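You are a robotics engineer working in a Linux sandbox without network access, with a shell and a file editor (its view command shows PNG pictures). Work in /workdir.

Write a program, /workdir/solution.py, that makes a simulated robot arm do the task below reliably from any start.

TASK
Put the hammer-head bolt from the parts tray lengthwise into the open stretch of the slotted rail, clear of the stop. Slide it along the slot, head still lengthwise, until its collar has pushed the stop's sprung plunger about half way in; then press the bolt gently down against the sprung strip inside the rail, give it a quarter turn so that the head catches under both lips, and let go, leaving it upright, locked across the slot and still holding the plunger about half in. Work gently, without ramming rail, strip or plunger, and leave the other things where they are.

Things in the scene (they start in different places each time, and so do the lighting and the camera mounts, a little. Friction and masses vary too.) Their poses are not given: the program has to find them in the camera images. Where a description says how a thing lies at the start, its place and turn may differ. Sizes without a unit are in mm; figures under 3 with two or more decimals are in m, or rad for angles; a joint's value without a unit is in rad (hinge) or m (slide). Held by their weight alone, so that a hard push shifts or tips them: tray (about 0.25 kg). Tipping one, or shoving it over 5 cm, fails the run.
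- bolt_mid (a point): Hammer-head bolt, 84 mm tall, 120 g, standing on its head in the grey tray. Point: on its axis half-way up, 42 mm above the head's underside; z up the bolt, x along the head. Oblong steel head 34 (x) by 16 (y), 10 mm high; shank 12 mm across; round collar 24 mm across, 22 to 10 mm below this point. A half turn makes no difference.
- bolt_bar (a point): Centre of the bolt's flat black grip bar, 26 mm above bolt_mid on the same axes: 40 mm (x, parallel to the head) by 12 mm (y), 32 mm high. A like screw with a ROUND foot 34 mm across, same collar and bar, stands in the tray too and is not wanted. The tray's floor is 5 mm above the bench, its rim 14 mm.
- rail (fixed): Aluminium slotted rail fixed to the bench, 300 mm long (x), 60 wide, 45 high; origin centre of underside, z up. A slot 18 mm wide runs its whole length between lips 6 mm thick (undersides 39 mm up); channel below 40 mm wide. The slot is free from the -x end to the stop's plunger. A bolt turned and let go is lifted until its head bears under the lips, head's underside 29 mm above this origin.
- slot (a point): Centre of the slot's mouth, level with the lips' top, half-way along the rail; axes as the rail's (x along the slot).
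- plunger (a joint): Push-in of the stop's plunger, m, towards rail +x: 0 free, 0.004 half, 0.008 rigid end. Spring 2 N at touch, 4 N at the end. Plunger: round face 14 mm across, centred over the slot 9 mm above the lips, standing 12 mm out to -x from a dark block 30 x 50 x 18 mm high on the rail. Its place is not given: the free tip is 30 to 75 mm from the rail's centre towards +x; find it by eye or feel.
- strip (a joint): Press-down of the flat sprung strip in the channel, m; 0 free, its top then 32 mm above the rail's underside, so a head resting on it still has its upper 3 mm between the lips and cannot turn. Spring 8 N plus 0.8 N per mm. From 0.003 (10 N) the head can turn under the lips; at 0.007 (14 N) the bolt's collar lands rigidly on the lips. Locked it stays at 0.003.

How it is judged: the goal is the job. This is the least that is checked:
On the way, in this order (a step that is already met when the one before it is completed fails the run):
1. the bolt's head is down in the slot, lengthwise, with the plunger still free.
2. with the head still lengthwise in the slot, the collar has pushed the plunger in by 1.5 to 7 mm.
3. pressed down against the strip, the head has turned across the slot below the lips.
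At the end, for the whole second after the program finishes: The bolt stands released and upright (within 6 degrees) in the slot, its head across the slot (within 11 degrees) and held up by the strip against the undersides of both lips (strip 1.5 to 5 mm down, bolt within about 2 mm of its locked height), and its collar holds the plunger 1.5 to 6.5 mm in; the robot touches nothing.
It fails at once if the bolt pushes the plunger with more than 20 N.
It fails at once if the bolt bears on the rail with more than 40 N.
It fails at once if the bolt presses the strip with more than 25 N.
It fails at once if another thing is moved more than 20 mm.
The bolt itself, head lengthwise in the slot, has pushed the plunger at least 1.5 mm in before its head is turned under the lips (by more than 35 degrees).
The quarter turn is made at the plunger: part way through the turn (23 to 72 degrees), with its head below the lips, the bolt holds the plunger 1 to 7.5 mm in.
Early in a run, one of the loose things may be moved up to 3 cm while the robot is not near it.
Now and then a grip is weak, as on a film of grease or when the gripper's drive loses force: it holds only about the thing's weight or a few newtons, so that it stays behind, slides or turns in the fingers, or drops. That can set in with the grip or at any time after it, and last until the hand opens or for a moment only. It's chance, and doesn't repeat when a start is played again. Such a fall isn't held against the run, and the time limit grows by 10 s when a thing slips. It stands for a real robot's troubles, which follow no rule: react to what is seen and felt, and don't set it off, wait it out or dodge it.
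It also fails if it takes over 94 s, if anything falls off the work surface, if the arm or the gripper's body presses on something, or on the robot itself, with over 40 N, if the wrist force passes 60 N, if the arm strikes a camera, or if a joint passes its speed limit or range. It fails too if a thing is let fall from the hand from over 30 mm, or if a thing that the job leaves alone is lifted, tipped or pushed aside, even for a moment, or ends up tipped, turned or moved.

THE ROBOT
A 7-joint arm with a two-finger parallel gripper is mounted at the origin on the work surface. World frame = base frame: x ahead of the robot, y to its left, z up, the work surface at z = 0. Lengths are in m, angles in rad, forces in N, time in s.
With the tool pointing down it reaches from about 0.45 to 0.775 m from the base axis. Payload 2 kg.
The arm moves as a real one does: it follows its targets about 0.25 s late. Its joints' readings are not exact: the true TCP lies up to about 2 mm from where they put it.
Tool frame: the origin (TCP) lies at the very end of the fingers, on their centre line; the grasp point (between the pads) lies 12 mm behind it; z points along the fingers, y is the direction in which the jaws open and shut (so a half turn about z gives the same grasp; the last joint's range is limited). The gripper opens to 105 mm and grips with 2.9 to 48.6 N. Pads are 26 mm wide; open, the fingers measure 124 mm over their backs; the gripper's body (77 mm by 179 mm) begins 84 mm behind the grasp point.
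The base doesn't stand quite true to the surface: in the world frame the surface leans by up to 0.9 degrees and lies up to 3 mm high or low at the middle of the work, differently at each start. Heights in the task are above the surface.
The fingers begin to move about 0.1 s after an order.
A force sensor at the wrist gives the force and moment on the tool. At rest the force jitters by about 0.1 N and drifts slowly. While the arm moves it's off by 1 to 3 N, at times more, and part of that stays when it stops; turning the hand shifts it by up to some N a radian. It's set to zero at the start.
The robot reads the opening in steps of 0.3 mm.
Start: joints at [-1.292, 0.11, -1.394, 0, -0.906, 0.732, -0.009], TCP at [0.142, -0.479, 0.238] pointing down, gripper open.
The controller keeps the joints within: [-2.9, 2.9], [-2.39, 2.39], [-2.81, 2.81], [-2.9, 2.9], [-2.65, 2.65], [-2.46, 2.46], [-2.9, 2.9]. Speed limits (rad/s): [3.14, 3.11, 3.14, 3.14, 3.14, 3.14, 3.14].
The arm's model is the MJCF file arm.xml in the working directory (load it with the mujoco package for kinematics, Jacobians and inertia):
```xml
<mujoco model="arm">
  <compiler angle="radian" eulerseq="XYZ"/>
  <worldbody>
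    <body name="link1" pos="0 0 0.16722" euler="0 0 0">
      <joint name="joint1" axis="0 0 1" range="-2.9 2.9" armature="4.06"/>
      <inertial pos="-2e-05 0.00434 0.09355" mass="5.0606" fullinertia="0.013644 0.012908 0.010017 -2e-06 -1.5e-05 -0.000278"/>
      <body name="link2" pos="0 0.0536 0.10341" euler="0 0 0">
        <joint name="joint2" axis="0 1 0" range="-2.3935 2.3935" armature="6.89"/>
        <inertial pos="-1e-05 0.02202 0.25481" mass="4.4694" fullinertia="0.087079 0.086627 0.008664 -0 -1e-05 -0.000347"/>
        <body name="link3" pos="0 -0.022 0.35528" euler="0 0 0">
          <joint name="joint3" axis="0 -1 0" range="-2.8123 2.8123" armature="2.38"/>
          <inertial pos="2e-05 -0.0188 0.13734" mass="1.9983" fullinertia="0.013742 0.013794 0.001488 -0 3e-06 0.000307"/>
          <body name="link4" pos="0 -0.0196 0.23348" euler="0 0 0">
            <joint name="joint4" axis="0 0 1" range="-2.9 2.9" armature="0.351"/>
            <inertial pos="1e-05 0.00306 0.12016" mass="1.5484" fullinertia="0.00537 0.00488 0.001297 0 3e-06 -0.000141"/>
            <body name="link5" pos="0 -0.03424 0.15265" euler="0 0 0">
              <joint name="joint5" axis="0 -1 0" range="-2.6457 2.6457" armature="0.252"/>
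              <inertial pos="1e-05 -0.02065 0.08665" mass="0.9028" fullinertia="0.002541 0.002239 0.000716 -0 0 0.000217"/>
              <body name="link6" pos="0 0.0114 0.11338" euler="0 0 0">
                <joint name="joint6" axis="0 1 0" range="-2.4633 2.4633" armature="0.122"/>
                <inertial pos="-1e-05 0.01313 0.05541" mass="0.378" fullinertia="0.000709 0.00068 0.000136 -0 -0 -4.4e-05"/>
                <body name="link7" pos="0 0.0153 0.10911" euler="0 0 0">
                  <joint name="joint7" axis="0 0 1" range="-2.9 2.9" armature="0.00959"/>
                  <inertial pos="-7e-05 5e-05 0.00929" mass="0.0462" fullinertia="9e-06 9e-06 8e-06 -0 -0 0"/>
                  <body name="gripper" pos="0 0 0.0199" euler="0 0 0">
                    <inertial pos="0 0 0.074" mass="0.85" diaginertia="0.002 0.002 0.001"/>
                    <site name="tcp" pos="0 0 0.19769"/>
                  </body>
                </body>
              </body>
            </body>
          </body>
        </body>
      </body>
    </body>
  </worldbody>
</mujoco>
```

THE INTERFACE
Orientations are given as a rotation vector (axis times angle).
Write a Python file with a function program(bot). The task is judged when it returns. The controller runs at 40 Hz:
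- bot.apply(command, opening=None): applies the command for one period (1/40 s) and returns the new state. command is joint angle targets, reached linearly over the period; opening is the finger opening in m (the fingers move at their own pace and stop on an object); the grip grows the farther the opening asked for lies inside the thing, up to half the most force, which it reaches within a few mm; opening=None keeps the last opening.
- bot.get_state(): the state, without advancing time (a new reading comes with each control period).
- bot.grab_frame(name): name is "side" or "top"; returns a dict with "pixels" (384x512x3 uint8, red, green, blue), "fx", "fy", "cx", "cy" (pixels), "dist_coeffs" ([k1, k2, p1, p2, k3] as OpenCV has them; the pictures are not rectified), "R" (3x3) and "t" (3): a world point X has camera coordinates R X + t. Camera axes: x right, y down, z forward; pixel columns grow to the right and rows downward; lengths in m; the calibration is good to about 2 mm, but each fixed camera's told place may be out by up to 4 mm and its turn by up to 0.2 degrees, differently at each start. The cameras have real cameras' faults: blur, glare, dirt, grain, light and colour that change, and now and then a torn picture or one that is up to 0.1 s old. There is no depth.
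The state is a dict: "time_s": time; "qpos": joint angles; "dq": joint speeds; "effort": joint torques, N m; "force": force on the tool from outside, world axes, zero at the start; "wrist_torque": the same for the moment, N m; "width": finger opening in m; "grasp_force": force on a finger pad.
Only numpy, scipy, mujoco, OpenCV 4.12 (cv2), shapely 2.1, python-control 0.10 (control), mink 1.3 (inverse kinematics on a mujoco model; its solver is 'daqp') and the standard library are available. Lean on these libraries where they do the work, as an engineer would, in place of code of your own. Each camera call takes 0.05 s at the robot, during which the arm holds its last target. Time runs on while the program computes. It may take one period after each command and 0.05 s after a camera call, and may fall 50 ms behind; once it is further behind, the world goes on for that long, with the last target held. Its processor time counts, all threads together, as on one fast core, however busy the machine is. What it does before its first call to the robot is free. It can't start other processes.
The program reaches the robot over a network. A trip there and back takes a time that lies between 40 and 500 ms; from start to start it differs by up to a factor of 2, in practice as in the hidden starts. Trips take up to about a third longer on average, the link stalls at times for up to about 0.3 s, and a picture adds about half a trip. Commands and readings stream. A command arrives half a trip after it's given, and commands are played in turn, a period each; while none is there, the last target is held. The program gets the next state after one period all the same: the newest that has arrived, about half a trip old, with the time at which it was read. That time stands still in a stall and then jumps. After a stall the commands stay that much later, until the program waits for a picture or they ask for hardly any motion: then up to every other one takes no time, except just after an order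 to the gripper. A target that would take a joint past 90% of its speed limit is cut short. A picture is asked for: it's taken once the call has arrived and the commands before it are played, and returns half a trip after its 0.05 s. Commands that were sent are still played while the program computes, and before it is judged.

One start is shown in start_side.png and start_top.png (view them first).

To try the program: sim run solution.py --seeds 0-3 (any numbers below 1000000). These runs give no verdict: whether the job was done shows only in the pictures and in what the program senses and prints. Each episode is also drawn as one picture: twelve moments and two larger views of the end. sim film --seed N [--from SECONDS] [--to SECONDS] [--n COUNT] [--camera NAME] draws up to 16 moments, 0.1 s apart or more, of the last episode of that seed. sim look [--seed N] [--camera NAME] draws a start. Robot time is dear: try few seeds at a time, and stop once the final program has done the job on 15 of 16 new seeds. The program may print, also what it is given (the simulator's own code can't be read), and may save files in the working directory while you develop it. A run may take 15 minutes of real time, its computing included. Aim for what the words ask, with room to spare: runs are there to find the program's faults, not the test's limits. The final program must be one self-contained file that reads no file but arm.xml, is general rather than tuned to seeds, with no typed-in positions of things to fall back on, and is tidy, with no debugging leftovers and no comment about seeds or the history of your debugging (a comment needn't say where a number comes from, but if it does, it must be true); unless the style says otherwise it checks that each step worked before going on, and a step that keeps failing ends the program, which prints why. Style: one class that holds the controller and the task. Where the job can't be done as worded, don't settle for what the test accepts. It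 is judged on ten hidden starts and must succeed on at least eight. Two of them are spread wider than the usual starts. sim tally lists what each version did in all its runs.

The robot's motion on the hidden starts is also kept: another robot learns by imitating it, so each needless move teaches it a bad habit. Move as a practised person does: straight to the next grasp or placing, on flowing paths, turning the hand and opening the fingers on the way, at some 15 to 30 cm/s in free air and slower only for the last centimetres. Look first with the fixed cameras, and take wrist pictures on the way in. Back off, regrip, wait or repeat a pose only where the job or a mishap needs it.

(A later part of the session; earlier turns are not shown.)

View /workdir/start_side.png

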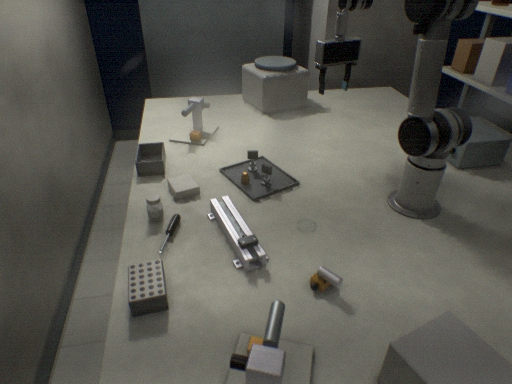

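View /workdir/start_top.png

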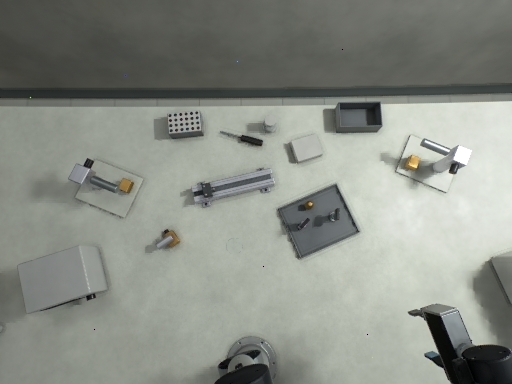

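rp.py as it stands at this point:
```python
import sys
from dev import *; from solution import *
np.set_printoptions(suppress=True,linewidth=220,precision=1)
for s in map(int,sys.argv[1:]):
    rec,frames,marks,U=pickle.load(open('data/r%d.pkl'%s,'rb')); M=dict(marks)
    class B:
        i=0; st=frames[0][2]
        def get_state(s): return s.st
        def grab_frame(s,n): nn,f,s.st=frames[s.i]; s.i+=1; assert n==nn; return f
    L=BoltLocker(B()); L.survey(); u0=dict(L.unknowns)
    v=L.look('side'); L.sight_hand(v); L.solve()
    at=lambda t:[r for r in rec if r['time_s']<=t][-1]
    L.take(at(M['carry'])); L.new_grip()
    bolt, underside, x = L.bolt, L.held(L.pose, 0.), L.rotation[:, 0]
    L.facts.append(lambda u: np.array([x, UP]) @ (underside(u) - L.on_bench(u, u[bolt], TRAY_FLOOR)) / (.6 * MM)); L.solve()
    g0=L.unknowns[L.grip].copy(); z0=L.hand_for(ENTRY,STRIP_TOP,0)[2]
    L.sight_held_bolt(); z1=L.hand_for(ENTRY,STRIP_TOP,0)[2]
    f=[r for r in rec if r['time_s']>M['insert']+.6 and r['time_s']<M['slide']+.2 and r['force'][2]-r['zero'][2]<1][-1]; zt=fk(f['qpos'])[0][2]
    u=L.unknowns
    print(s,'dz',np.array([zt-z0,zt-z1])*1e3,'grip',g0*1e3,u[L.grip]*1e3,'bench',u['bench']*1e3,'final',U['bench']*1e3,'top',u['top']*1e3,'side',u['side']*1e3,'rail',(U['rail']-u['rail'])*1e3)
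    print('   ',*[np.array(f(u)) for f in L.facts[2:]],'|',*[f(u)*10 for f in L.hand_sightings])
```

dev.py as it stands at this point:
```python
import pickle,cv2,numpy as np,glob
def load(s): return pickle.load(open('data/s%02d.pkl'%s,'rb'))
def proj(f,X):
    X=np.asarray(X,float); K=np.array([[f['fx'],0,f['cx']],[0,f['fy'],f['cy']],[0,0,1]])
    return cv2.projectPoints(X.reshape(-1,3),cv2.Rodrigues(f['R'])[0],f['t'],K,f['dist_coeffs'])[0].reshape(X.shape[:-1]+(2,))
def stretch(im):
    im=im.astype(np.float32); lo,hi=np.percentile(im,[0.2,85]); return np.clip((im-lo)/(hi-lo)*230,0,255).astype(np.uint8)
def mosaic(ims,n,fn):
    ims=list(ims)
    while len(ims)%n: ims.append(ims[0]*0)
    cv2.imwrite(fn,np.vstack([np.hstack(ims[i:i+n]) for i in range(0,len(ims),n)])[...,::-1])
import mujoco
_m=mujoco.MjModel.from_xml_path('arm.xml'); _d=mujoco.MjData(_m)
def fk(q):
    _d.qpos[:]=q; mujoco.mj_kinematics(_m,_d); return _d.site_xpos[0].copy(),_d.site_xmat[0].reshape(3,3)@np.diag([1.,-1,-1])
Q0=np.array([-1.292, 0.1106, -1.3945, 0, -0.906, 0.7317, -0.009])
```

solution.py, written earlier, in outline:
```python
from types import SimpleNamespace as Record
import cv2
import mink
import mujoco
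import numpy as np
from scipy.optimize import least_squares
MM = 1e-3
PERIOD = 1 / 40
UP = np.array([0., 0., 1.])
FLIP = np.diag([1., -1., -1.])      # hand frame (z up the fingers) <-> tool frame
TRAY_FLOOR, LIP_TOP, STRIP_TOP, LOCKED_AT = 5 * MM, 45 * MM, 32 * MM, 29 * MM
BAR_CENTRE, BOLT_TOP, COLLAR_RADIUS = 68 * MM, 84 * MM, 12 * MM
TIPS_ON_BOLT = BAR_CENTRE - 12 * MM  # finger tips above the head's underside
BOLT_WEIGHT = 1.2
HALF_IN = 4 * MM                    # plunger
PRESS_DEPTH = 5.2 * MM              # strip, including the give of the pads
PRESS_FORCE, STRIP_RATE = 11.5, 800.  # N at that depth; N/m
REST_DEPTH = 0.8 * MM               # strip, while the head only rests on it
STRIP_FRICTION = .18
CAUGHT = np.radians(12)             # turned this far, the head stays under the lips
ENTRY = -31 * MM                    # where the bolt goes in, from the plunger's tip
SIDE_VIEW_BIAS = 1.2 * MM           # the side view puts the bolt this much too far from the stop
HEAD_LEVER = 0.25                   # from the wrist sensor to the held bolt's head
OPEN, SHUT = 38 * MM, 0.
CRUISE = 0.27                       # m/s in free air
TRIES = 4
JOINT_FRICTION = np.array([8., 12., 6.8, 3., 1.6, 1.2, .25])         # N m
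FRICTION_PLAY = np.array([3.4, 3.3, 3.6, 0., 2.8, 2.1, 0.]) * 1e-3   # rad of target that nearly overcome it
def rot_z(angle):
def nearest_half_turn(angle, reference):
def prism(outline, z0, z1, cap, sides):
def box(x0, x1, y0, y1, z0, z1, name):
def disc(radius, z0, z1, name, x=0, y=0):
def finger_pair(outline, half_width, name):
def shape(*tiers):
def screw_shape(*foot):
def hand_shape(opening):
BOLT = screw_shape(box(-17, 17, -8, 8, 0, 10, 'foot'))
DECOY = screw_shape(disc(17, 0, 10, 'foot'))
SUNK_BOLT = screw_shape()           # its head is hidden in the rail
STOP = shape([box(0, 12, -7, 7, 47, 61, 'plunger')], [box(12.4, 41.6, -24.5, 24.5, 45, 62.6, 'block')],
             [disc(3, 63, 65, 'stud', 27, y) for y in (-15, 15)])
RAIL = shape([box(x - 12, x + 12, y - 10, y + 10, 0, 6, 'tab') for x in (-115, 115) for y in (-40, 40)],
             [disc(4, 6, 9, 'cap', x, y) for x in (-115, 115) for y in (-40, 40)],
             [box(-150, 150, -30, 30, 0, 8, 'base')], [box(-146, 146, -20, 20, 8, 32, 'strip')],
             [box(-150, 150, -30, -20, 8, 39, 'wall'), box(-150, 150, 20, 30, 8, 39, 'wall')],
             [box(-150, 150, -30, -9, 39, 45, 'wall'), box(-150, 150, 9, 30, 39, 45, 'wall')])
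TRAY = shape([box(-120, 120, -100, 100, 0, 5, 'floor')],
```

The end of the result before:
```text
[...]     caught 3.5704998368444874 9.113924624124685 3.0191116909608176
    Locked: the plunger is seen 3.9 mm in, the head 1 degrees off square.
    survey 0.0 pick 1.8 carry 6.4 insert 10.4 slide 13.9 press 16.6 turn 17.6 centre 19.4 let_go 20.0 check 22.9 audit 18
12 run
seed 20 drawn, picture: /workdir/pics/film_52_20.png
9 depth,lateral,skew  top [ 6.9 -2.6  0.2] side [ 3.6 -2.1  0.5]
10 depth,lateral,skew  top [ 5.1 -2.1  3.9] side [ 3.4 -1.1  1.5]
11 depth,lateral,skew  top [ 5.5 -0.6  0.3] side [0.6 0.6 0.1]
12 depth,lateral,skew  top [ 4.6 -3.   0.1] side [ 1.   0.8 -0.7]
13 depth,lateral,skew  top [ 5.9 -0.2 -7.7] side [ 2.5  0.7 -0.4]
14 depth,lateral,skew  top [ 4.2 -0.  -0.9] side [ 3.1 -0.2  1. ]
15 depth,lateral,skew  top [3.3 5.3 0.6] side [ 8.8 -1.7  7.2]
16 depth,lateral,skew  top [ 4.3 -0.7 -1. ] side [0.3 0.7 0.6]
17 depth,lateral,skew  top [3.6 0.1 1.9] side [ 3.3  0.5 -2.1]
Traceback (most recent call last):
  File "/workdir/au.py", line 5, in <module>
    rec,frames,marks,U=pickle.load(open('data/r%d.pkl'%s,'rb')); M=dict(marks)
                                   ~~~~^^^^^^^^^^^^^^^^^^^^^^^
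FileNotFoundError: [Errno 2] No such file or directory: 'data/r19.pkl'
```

```bash
cd /workdir; sim film --seed 15 --from 5 --to 20 --n 16; sim film --seed 18 --from 5 --to 14 --n 12; sim film --seed 19 --from 6 --to 35 --n 16; python pl.py 15 9; sim tally | tail -5
```

View /workdir/pics/v0.png

View /workdir/pics/v1.png

```text
picture: /workdir/pics/part_0_15.png
picture: /workdir/pics/part_1_18.png
picture: /workdir/pics/part_2_19.png
version 3, ex.py: 4 runs, on seeds 0-3; peak wrist force 14 N, highest fall 0 mm, largest shift of a thing to be left alone 0 mm
version 4, dbg.py: 4 runs, on seeds 0-3; peak wrist force 15 N, highest fall 0 mm, largest shift of a thing to be left alone 0 mm
version 5, dbg.py: 6 runs, on seeds 4-9; peak wrist force 15 N, highest fall 0 mm, largest shift of a thing to be left alone 0 mm
version 6, dbg.py: 12 runs, on seeds 9-20; peak wrist force 61 N, highest fall 11 mm, largest shift of a thing to be left alone 0 mm
The program as it stands hasn't run.
```

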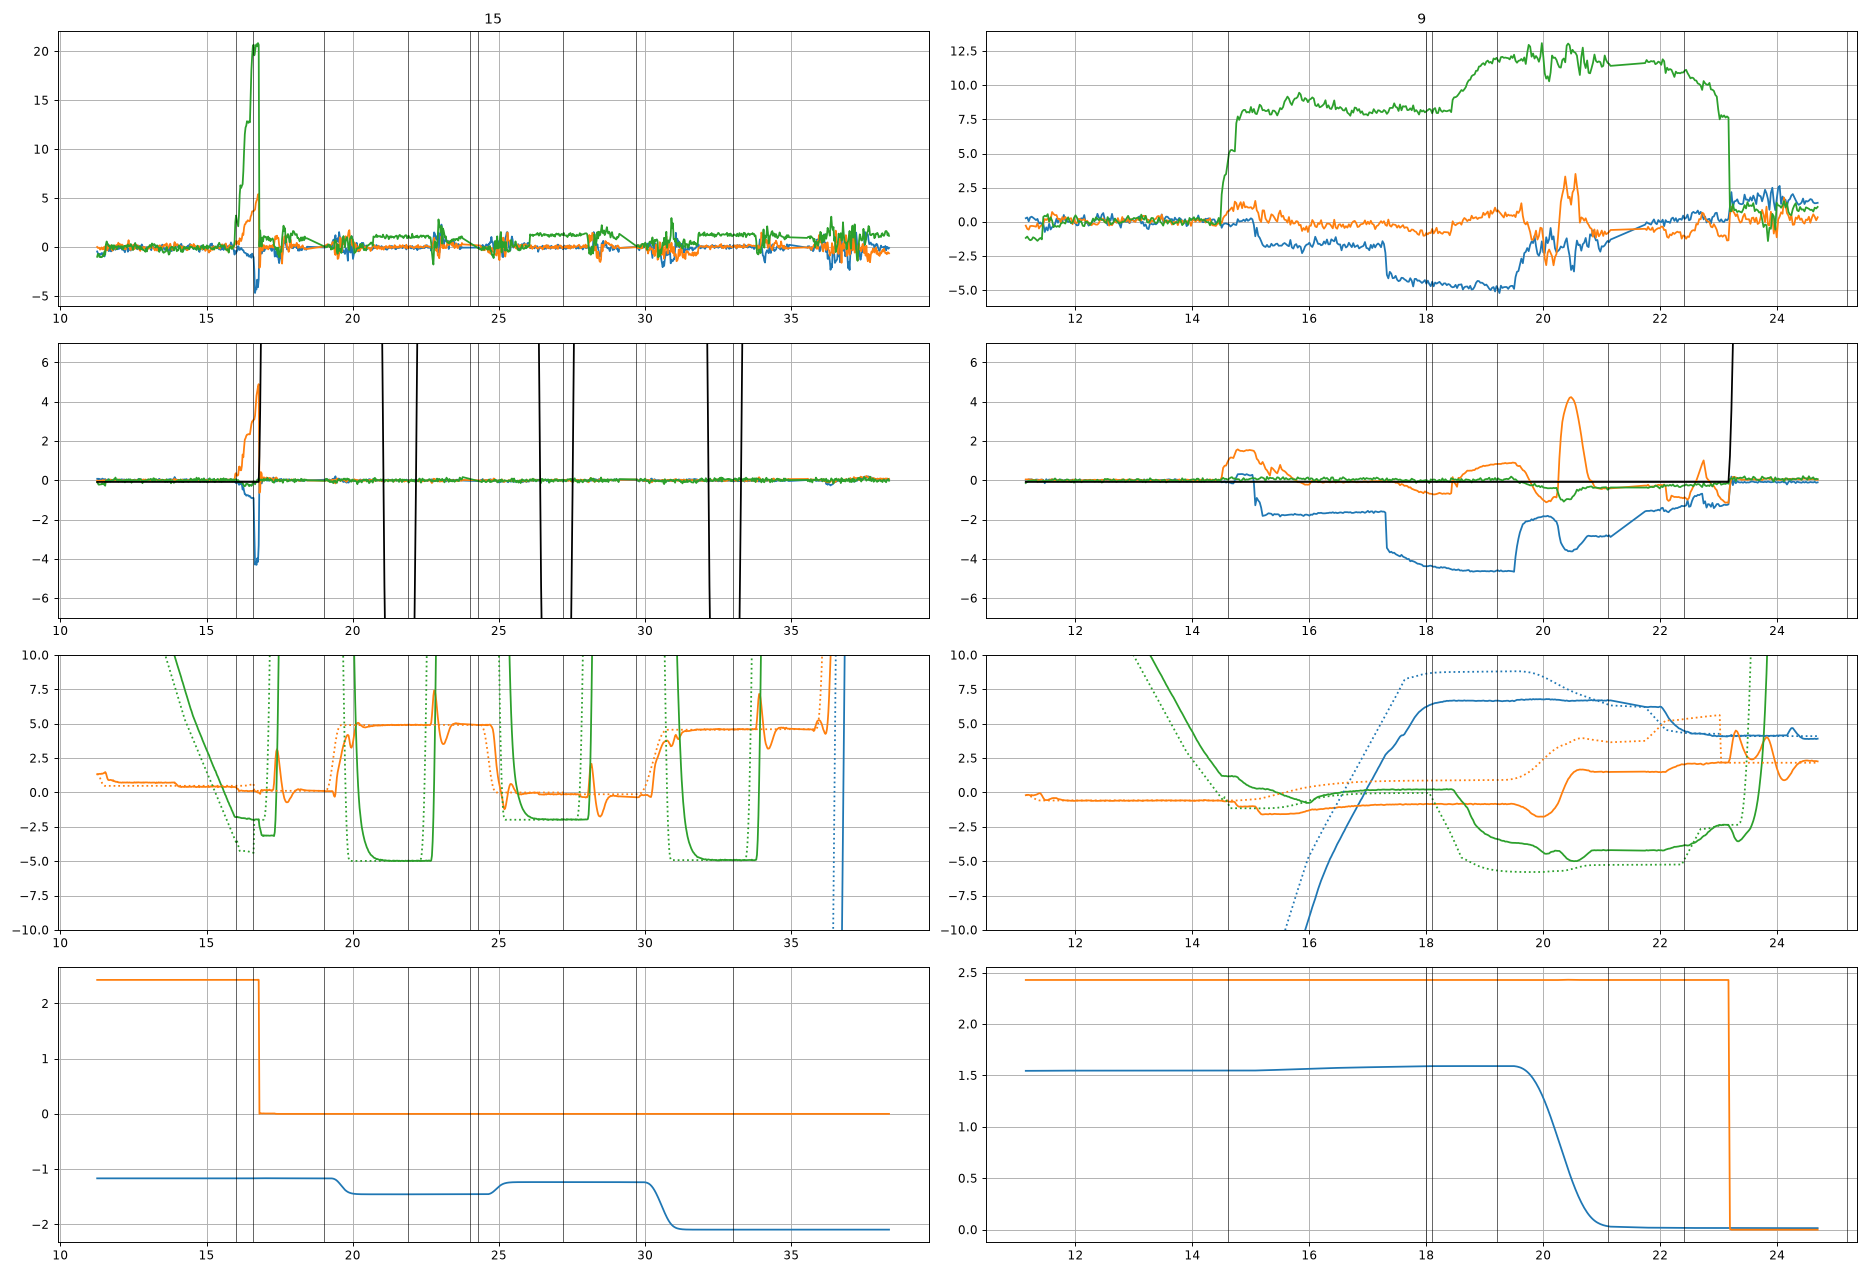

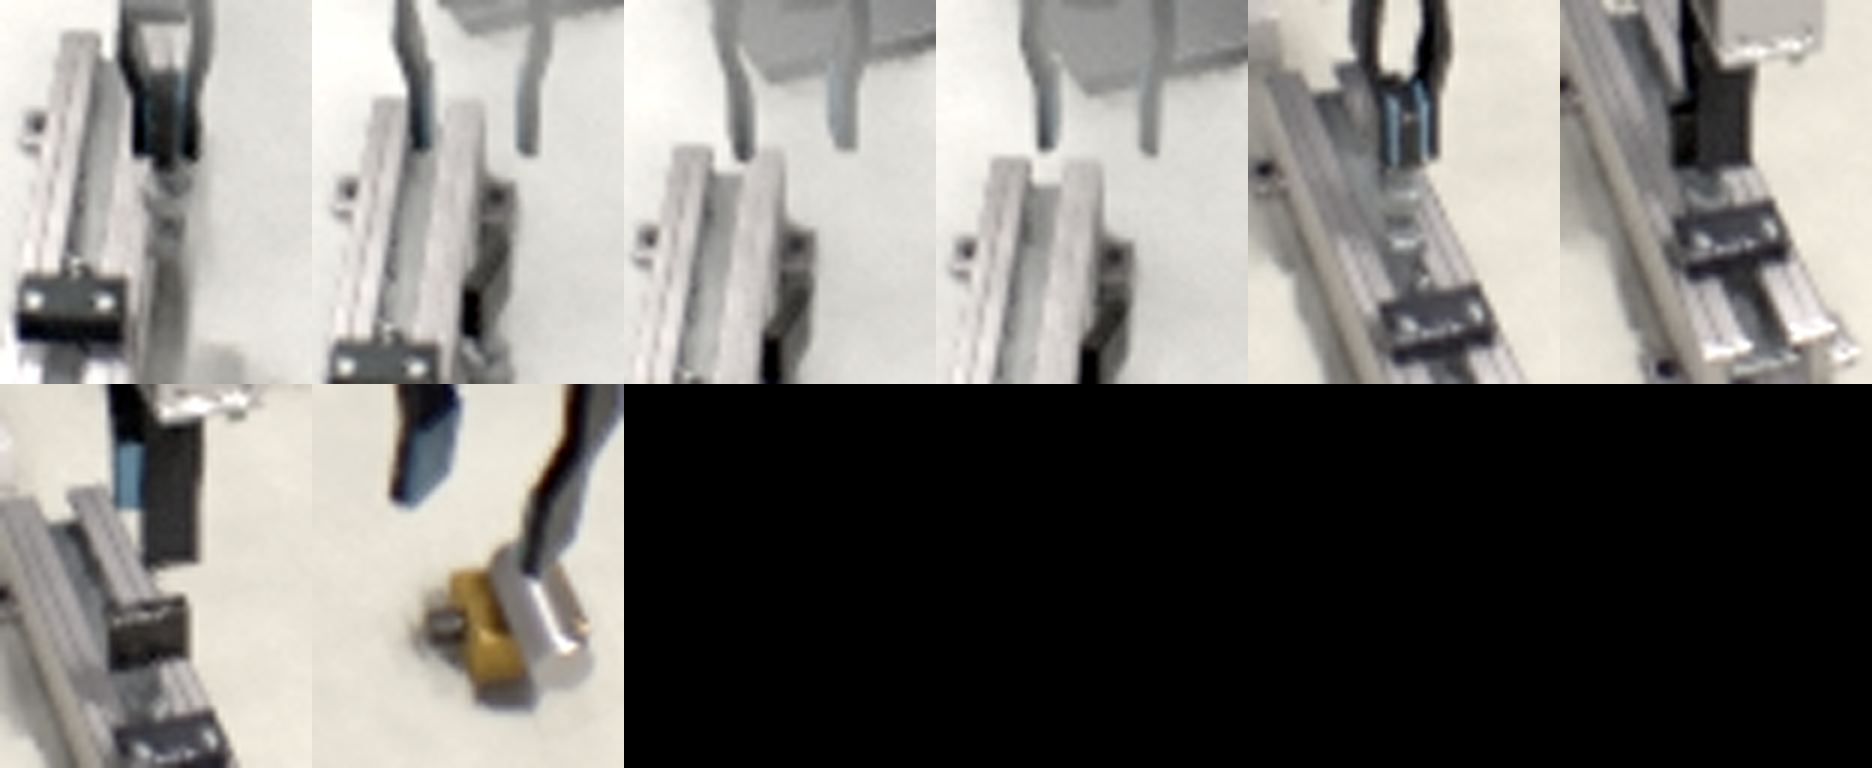

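View /workdir/pics/part_1_18.png

View /workdir/pics/part_2_19.png

```bash
cd /workdir; export OMP_NUM_THREADS=1 OPENBLAS_NUM_THREADS=1; python rp.py 9 12 14 | cut -c1-230; cat > t6.py <<'E'
from dev import *; from solution import *
np.set_printoptions(suppress=True,linewidth=220,precision=1); ims=[]
for s in (15,18,9,12):
    rec,frames,marks,U=pickle.load(open('data/r%d.pkl'%s,'rb'))
    V=[make_view(frames[3*k][0],[f[1] for f in frames[3*k:3*k+3]]) for k in range(4)]
    T=find_tray(V[:2]); R=find_rail(V[:2],T[0]); print(s,R[0]*1e3,R[1]*1e3)
    for v,p in ((V[0],R[0]),(V[1],R[1]),(V[3],R[1])):
        u,w=project(v,np.r_[p[:2]-.04*rot_z(p[2])[:2,0],.045]).round().astype(int); lo=np.array([u-55,w-50])
        im=cv2.resize(stretch(v.rgb[w-50:w+50,u-55:u+55]),None,fx=5,fy=5,interpolation=cv2.INTER_CUBIC)
        for l,uv in draw_rail(v,p)[-14:]:
            if 'top' in l and v is not V[3]: cv2.polylines(im,[((uv-lo+.5)*5).astype(np.int32)],True,(255,0,0))
        ims.append(im)
mosaic(ims,3,'pics/v0.png')
E
python t6.py
```

View /workdir/pics/v0.png

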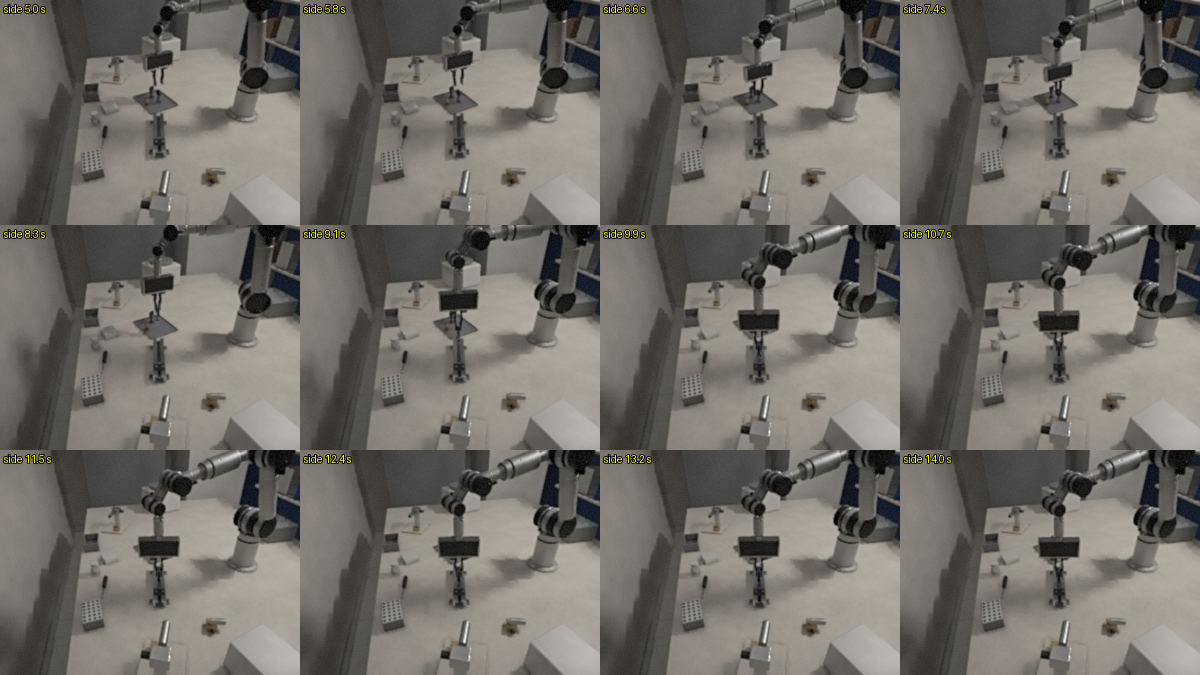

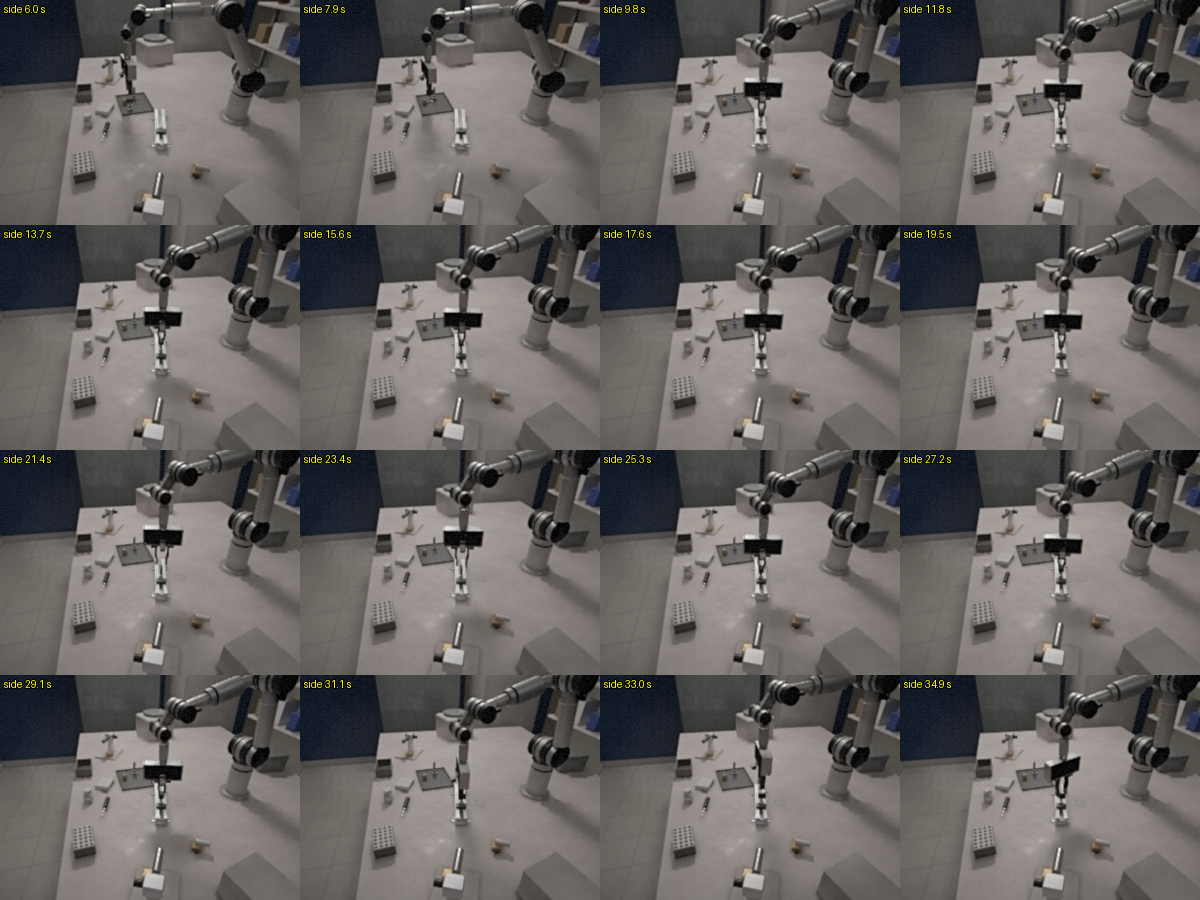

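```text
margin 360.8997802734375
9 dz [-1.   0.2] grip [-0.1 -0.4] [-1.5 -0.2] bench [-2.4 -2.4 -5. ] final [-1.2 -2.5 -3.6] top [-2.8 -0.5  1.   1.5 -0.4  1.1] side [-1.  -0.9  2.6 -2.3 -1.7 -1.7] rail [-1.1  3.2  0.9]
    [0.7 0.2] [0.1 0. ] [-0.7 -0.2] [ 0. -0.] [ 0.6 -0.1] [ 0.2 -0.4] [-0.2 -0.1] [ 0.1 -0.4] [-0.4 -0. ] [-0.5  0.5] [0.8 0.6] | [ 0.1 -0.3] [0.7 1.4] [ 1.  -0.2] [-0.4 -0. ]
margin 539.3443908691406
12 dz [-0.7  0.8] grip [ 0.1 -0.4] [0.1 0.9] bench [-0.3  2.5 -6.8] final [-0.   1.  -5.5] top [ 0.8 -1.2  1.5 -0.5 -0.7 -0.6] side [-0.5  0.5 -1.1 -0.3 -1.5 -1.6] rail [ 0.4 -2.7 -1.2]
    [-0.   0.3] [ 0.  -1.1] [ 0.  -0.3] [-0.1  1.1] [-0.3  0.4] [-0.  -0.7] [-0.2  0.2] [-0.2 -0.3] [0.  0.2] [0.3 0.5] [-0.3  0.6] | [1.2 1.1] [0.1 1.7] [ 1.3 -0.1] [-0.2 -0.1]
margin 337.9390411376953
14 dz [1.5 0.5] grip [ 0.2 -0.4] [-0.2 -2.5] bench [-0.5  5.6 -3. ] final [ 0.5  7.2 -2.5] top [ 1.3 -1.6 -1.3 -0.5 -0.7  0.1] side [-1.3  0.1  0.4  0.5 -0.2 -0.1] rail [ 0.6 -1.6 -0.6]
    [ 0.1 -0.4] [-0.   0.6] [-0.1  0.4] [-0.  -0.6] [ 0.3 -0.2] [-0.1  0.4] [ 0.1 -0.1] [0.1 0.2] [-0.  -0.6] [-0.2 -0.4] [ 0.5 -0.6] | [-0.6 -0.6] [0.2 0.9] [ 0.2 -3.2] [-0.1  0.3]
15 [ 616.4  145.9 1342.8   60. ] [ 617.9  152.6 1348.9   61.4]
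18 [ 544.   162.  1358.7   70.5] [ 544.8  165.  1360.1   72. ]
9 [ 660.7  109.7 1709.8   60.6] [ 660.6  123.  1712.3   63.6]
12 [ 446.7  124.6 1407.2   48.8] [ 450.4  123.  1416.7   47.6]
```

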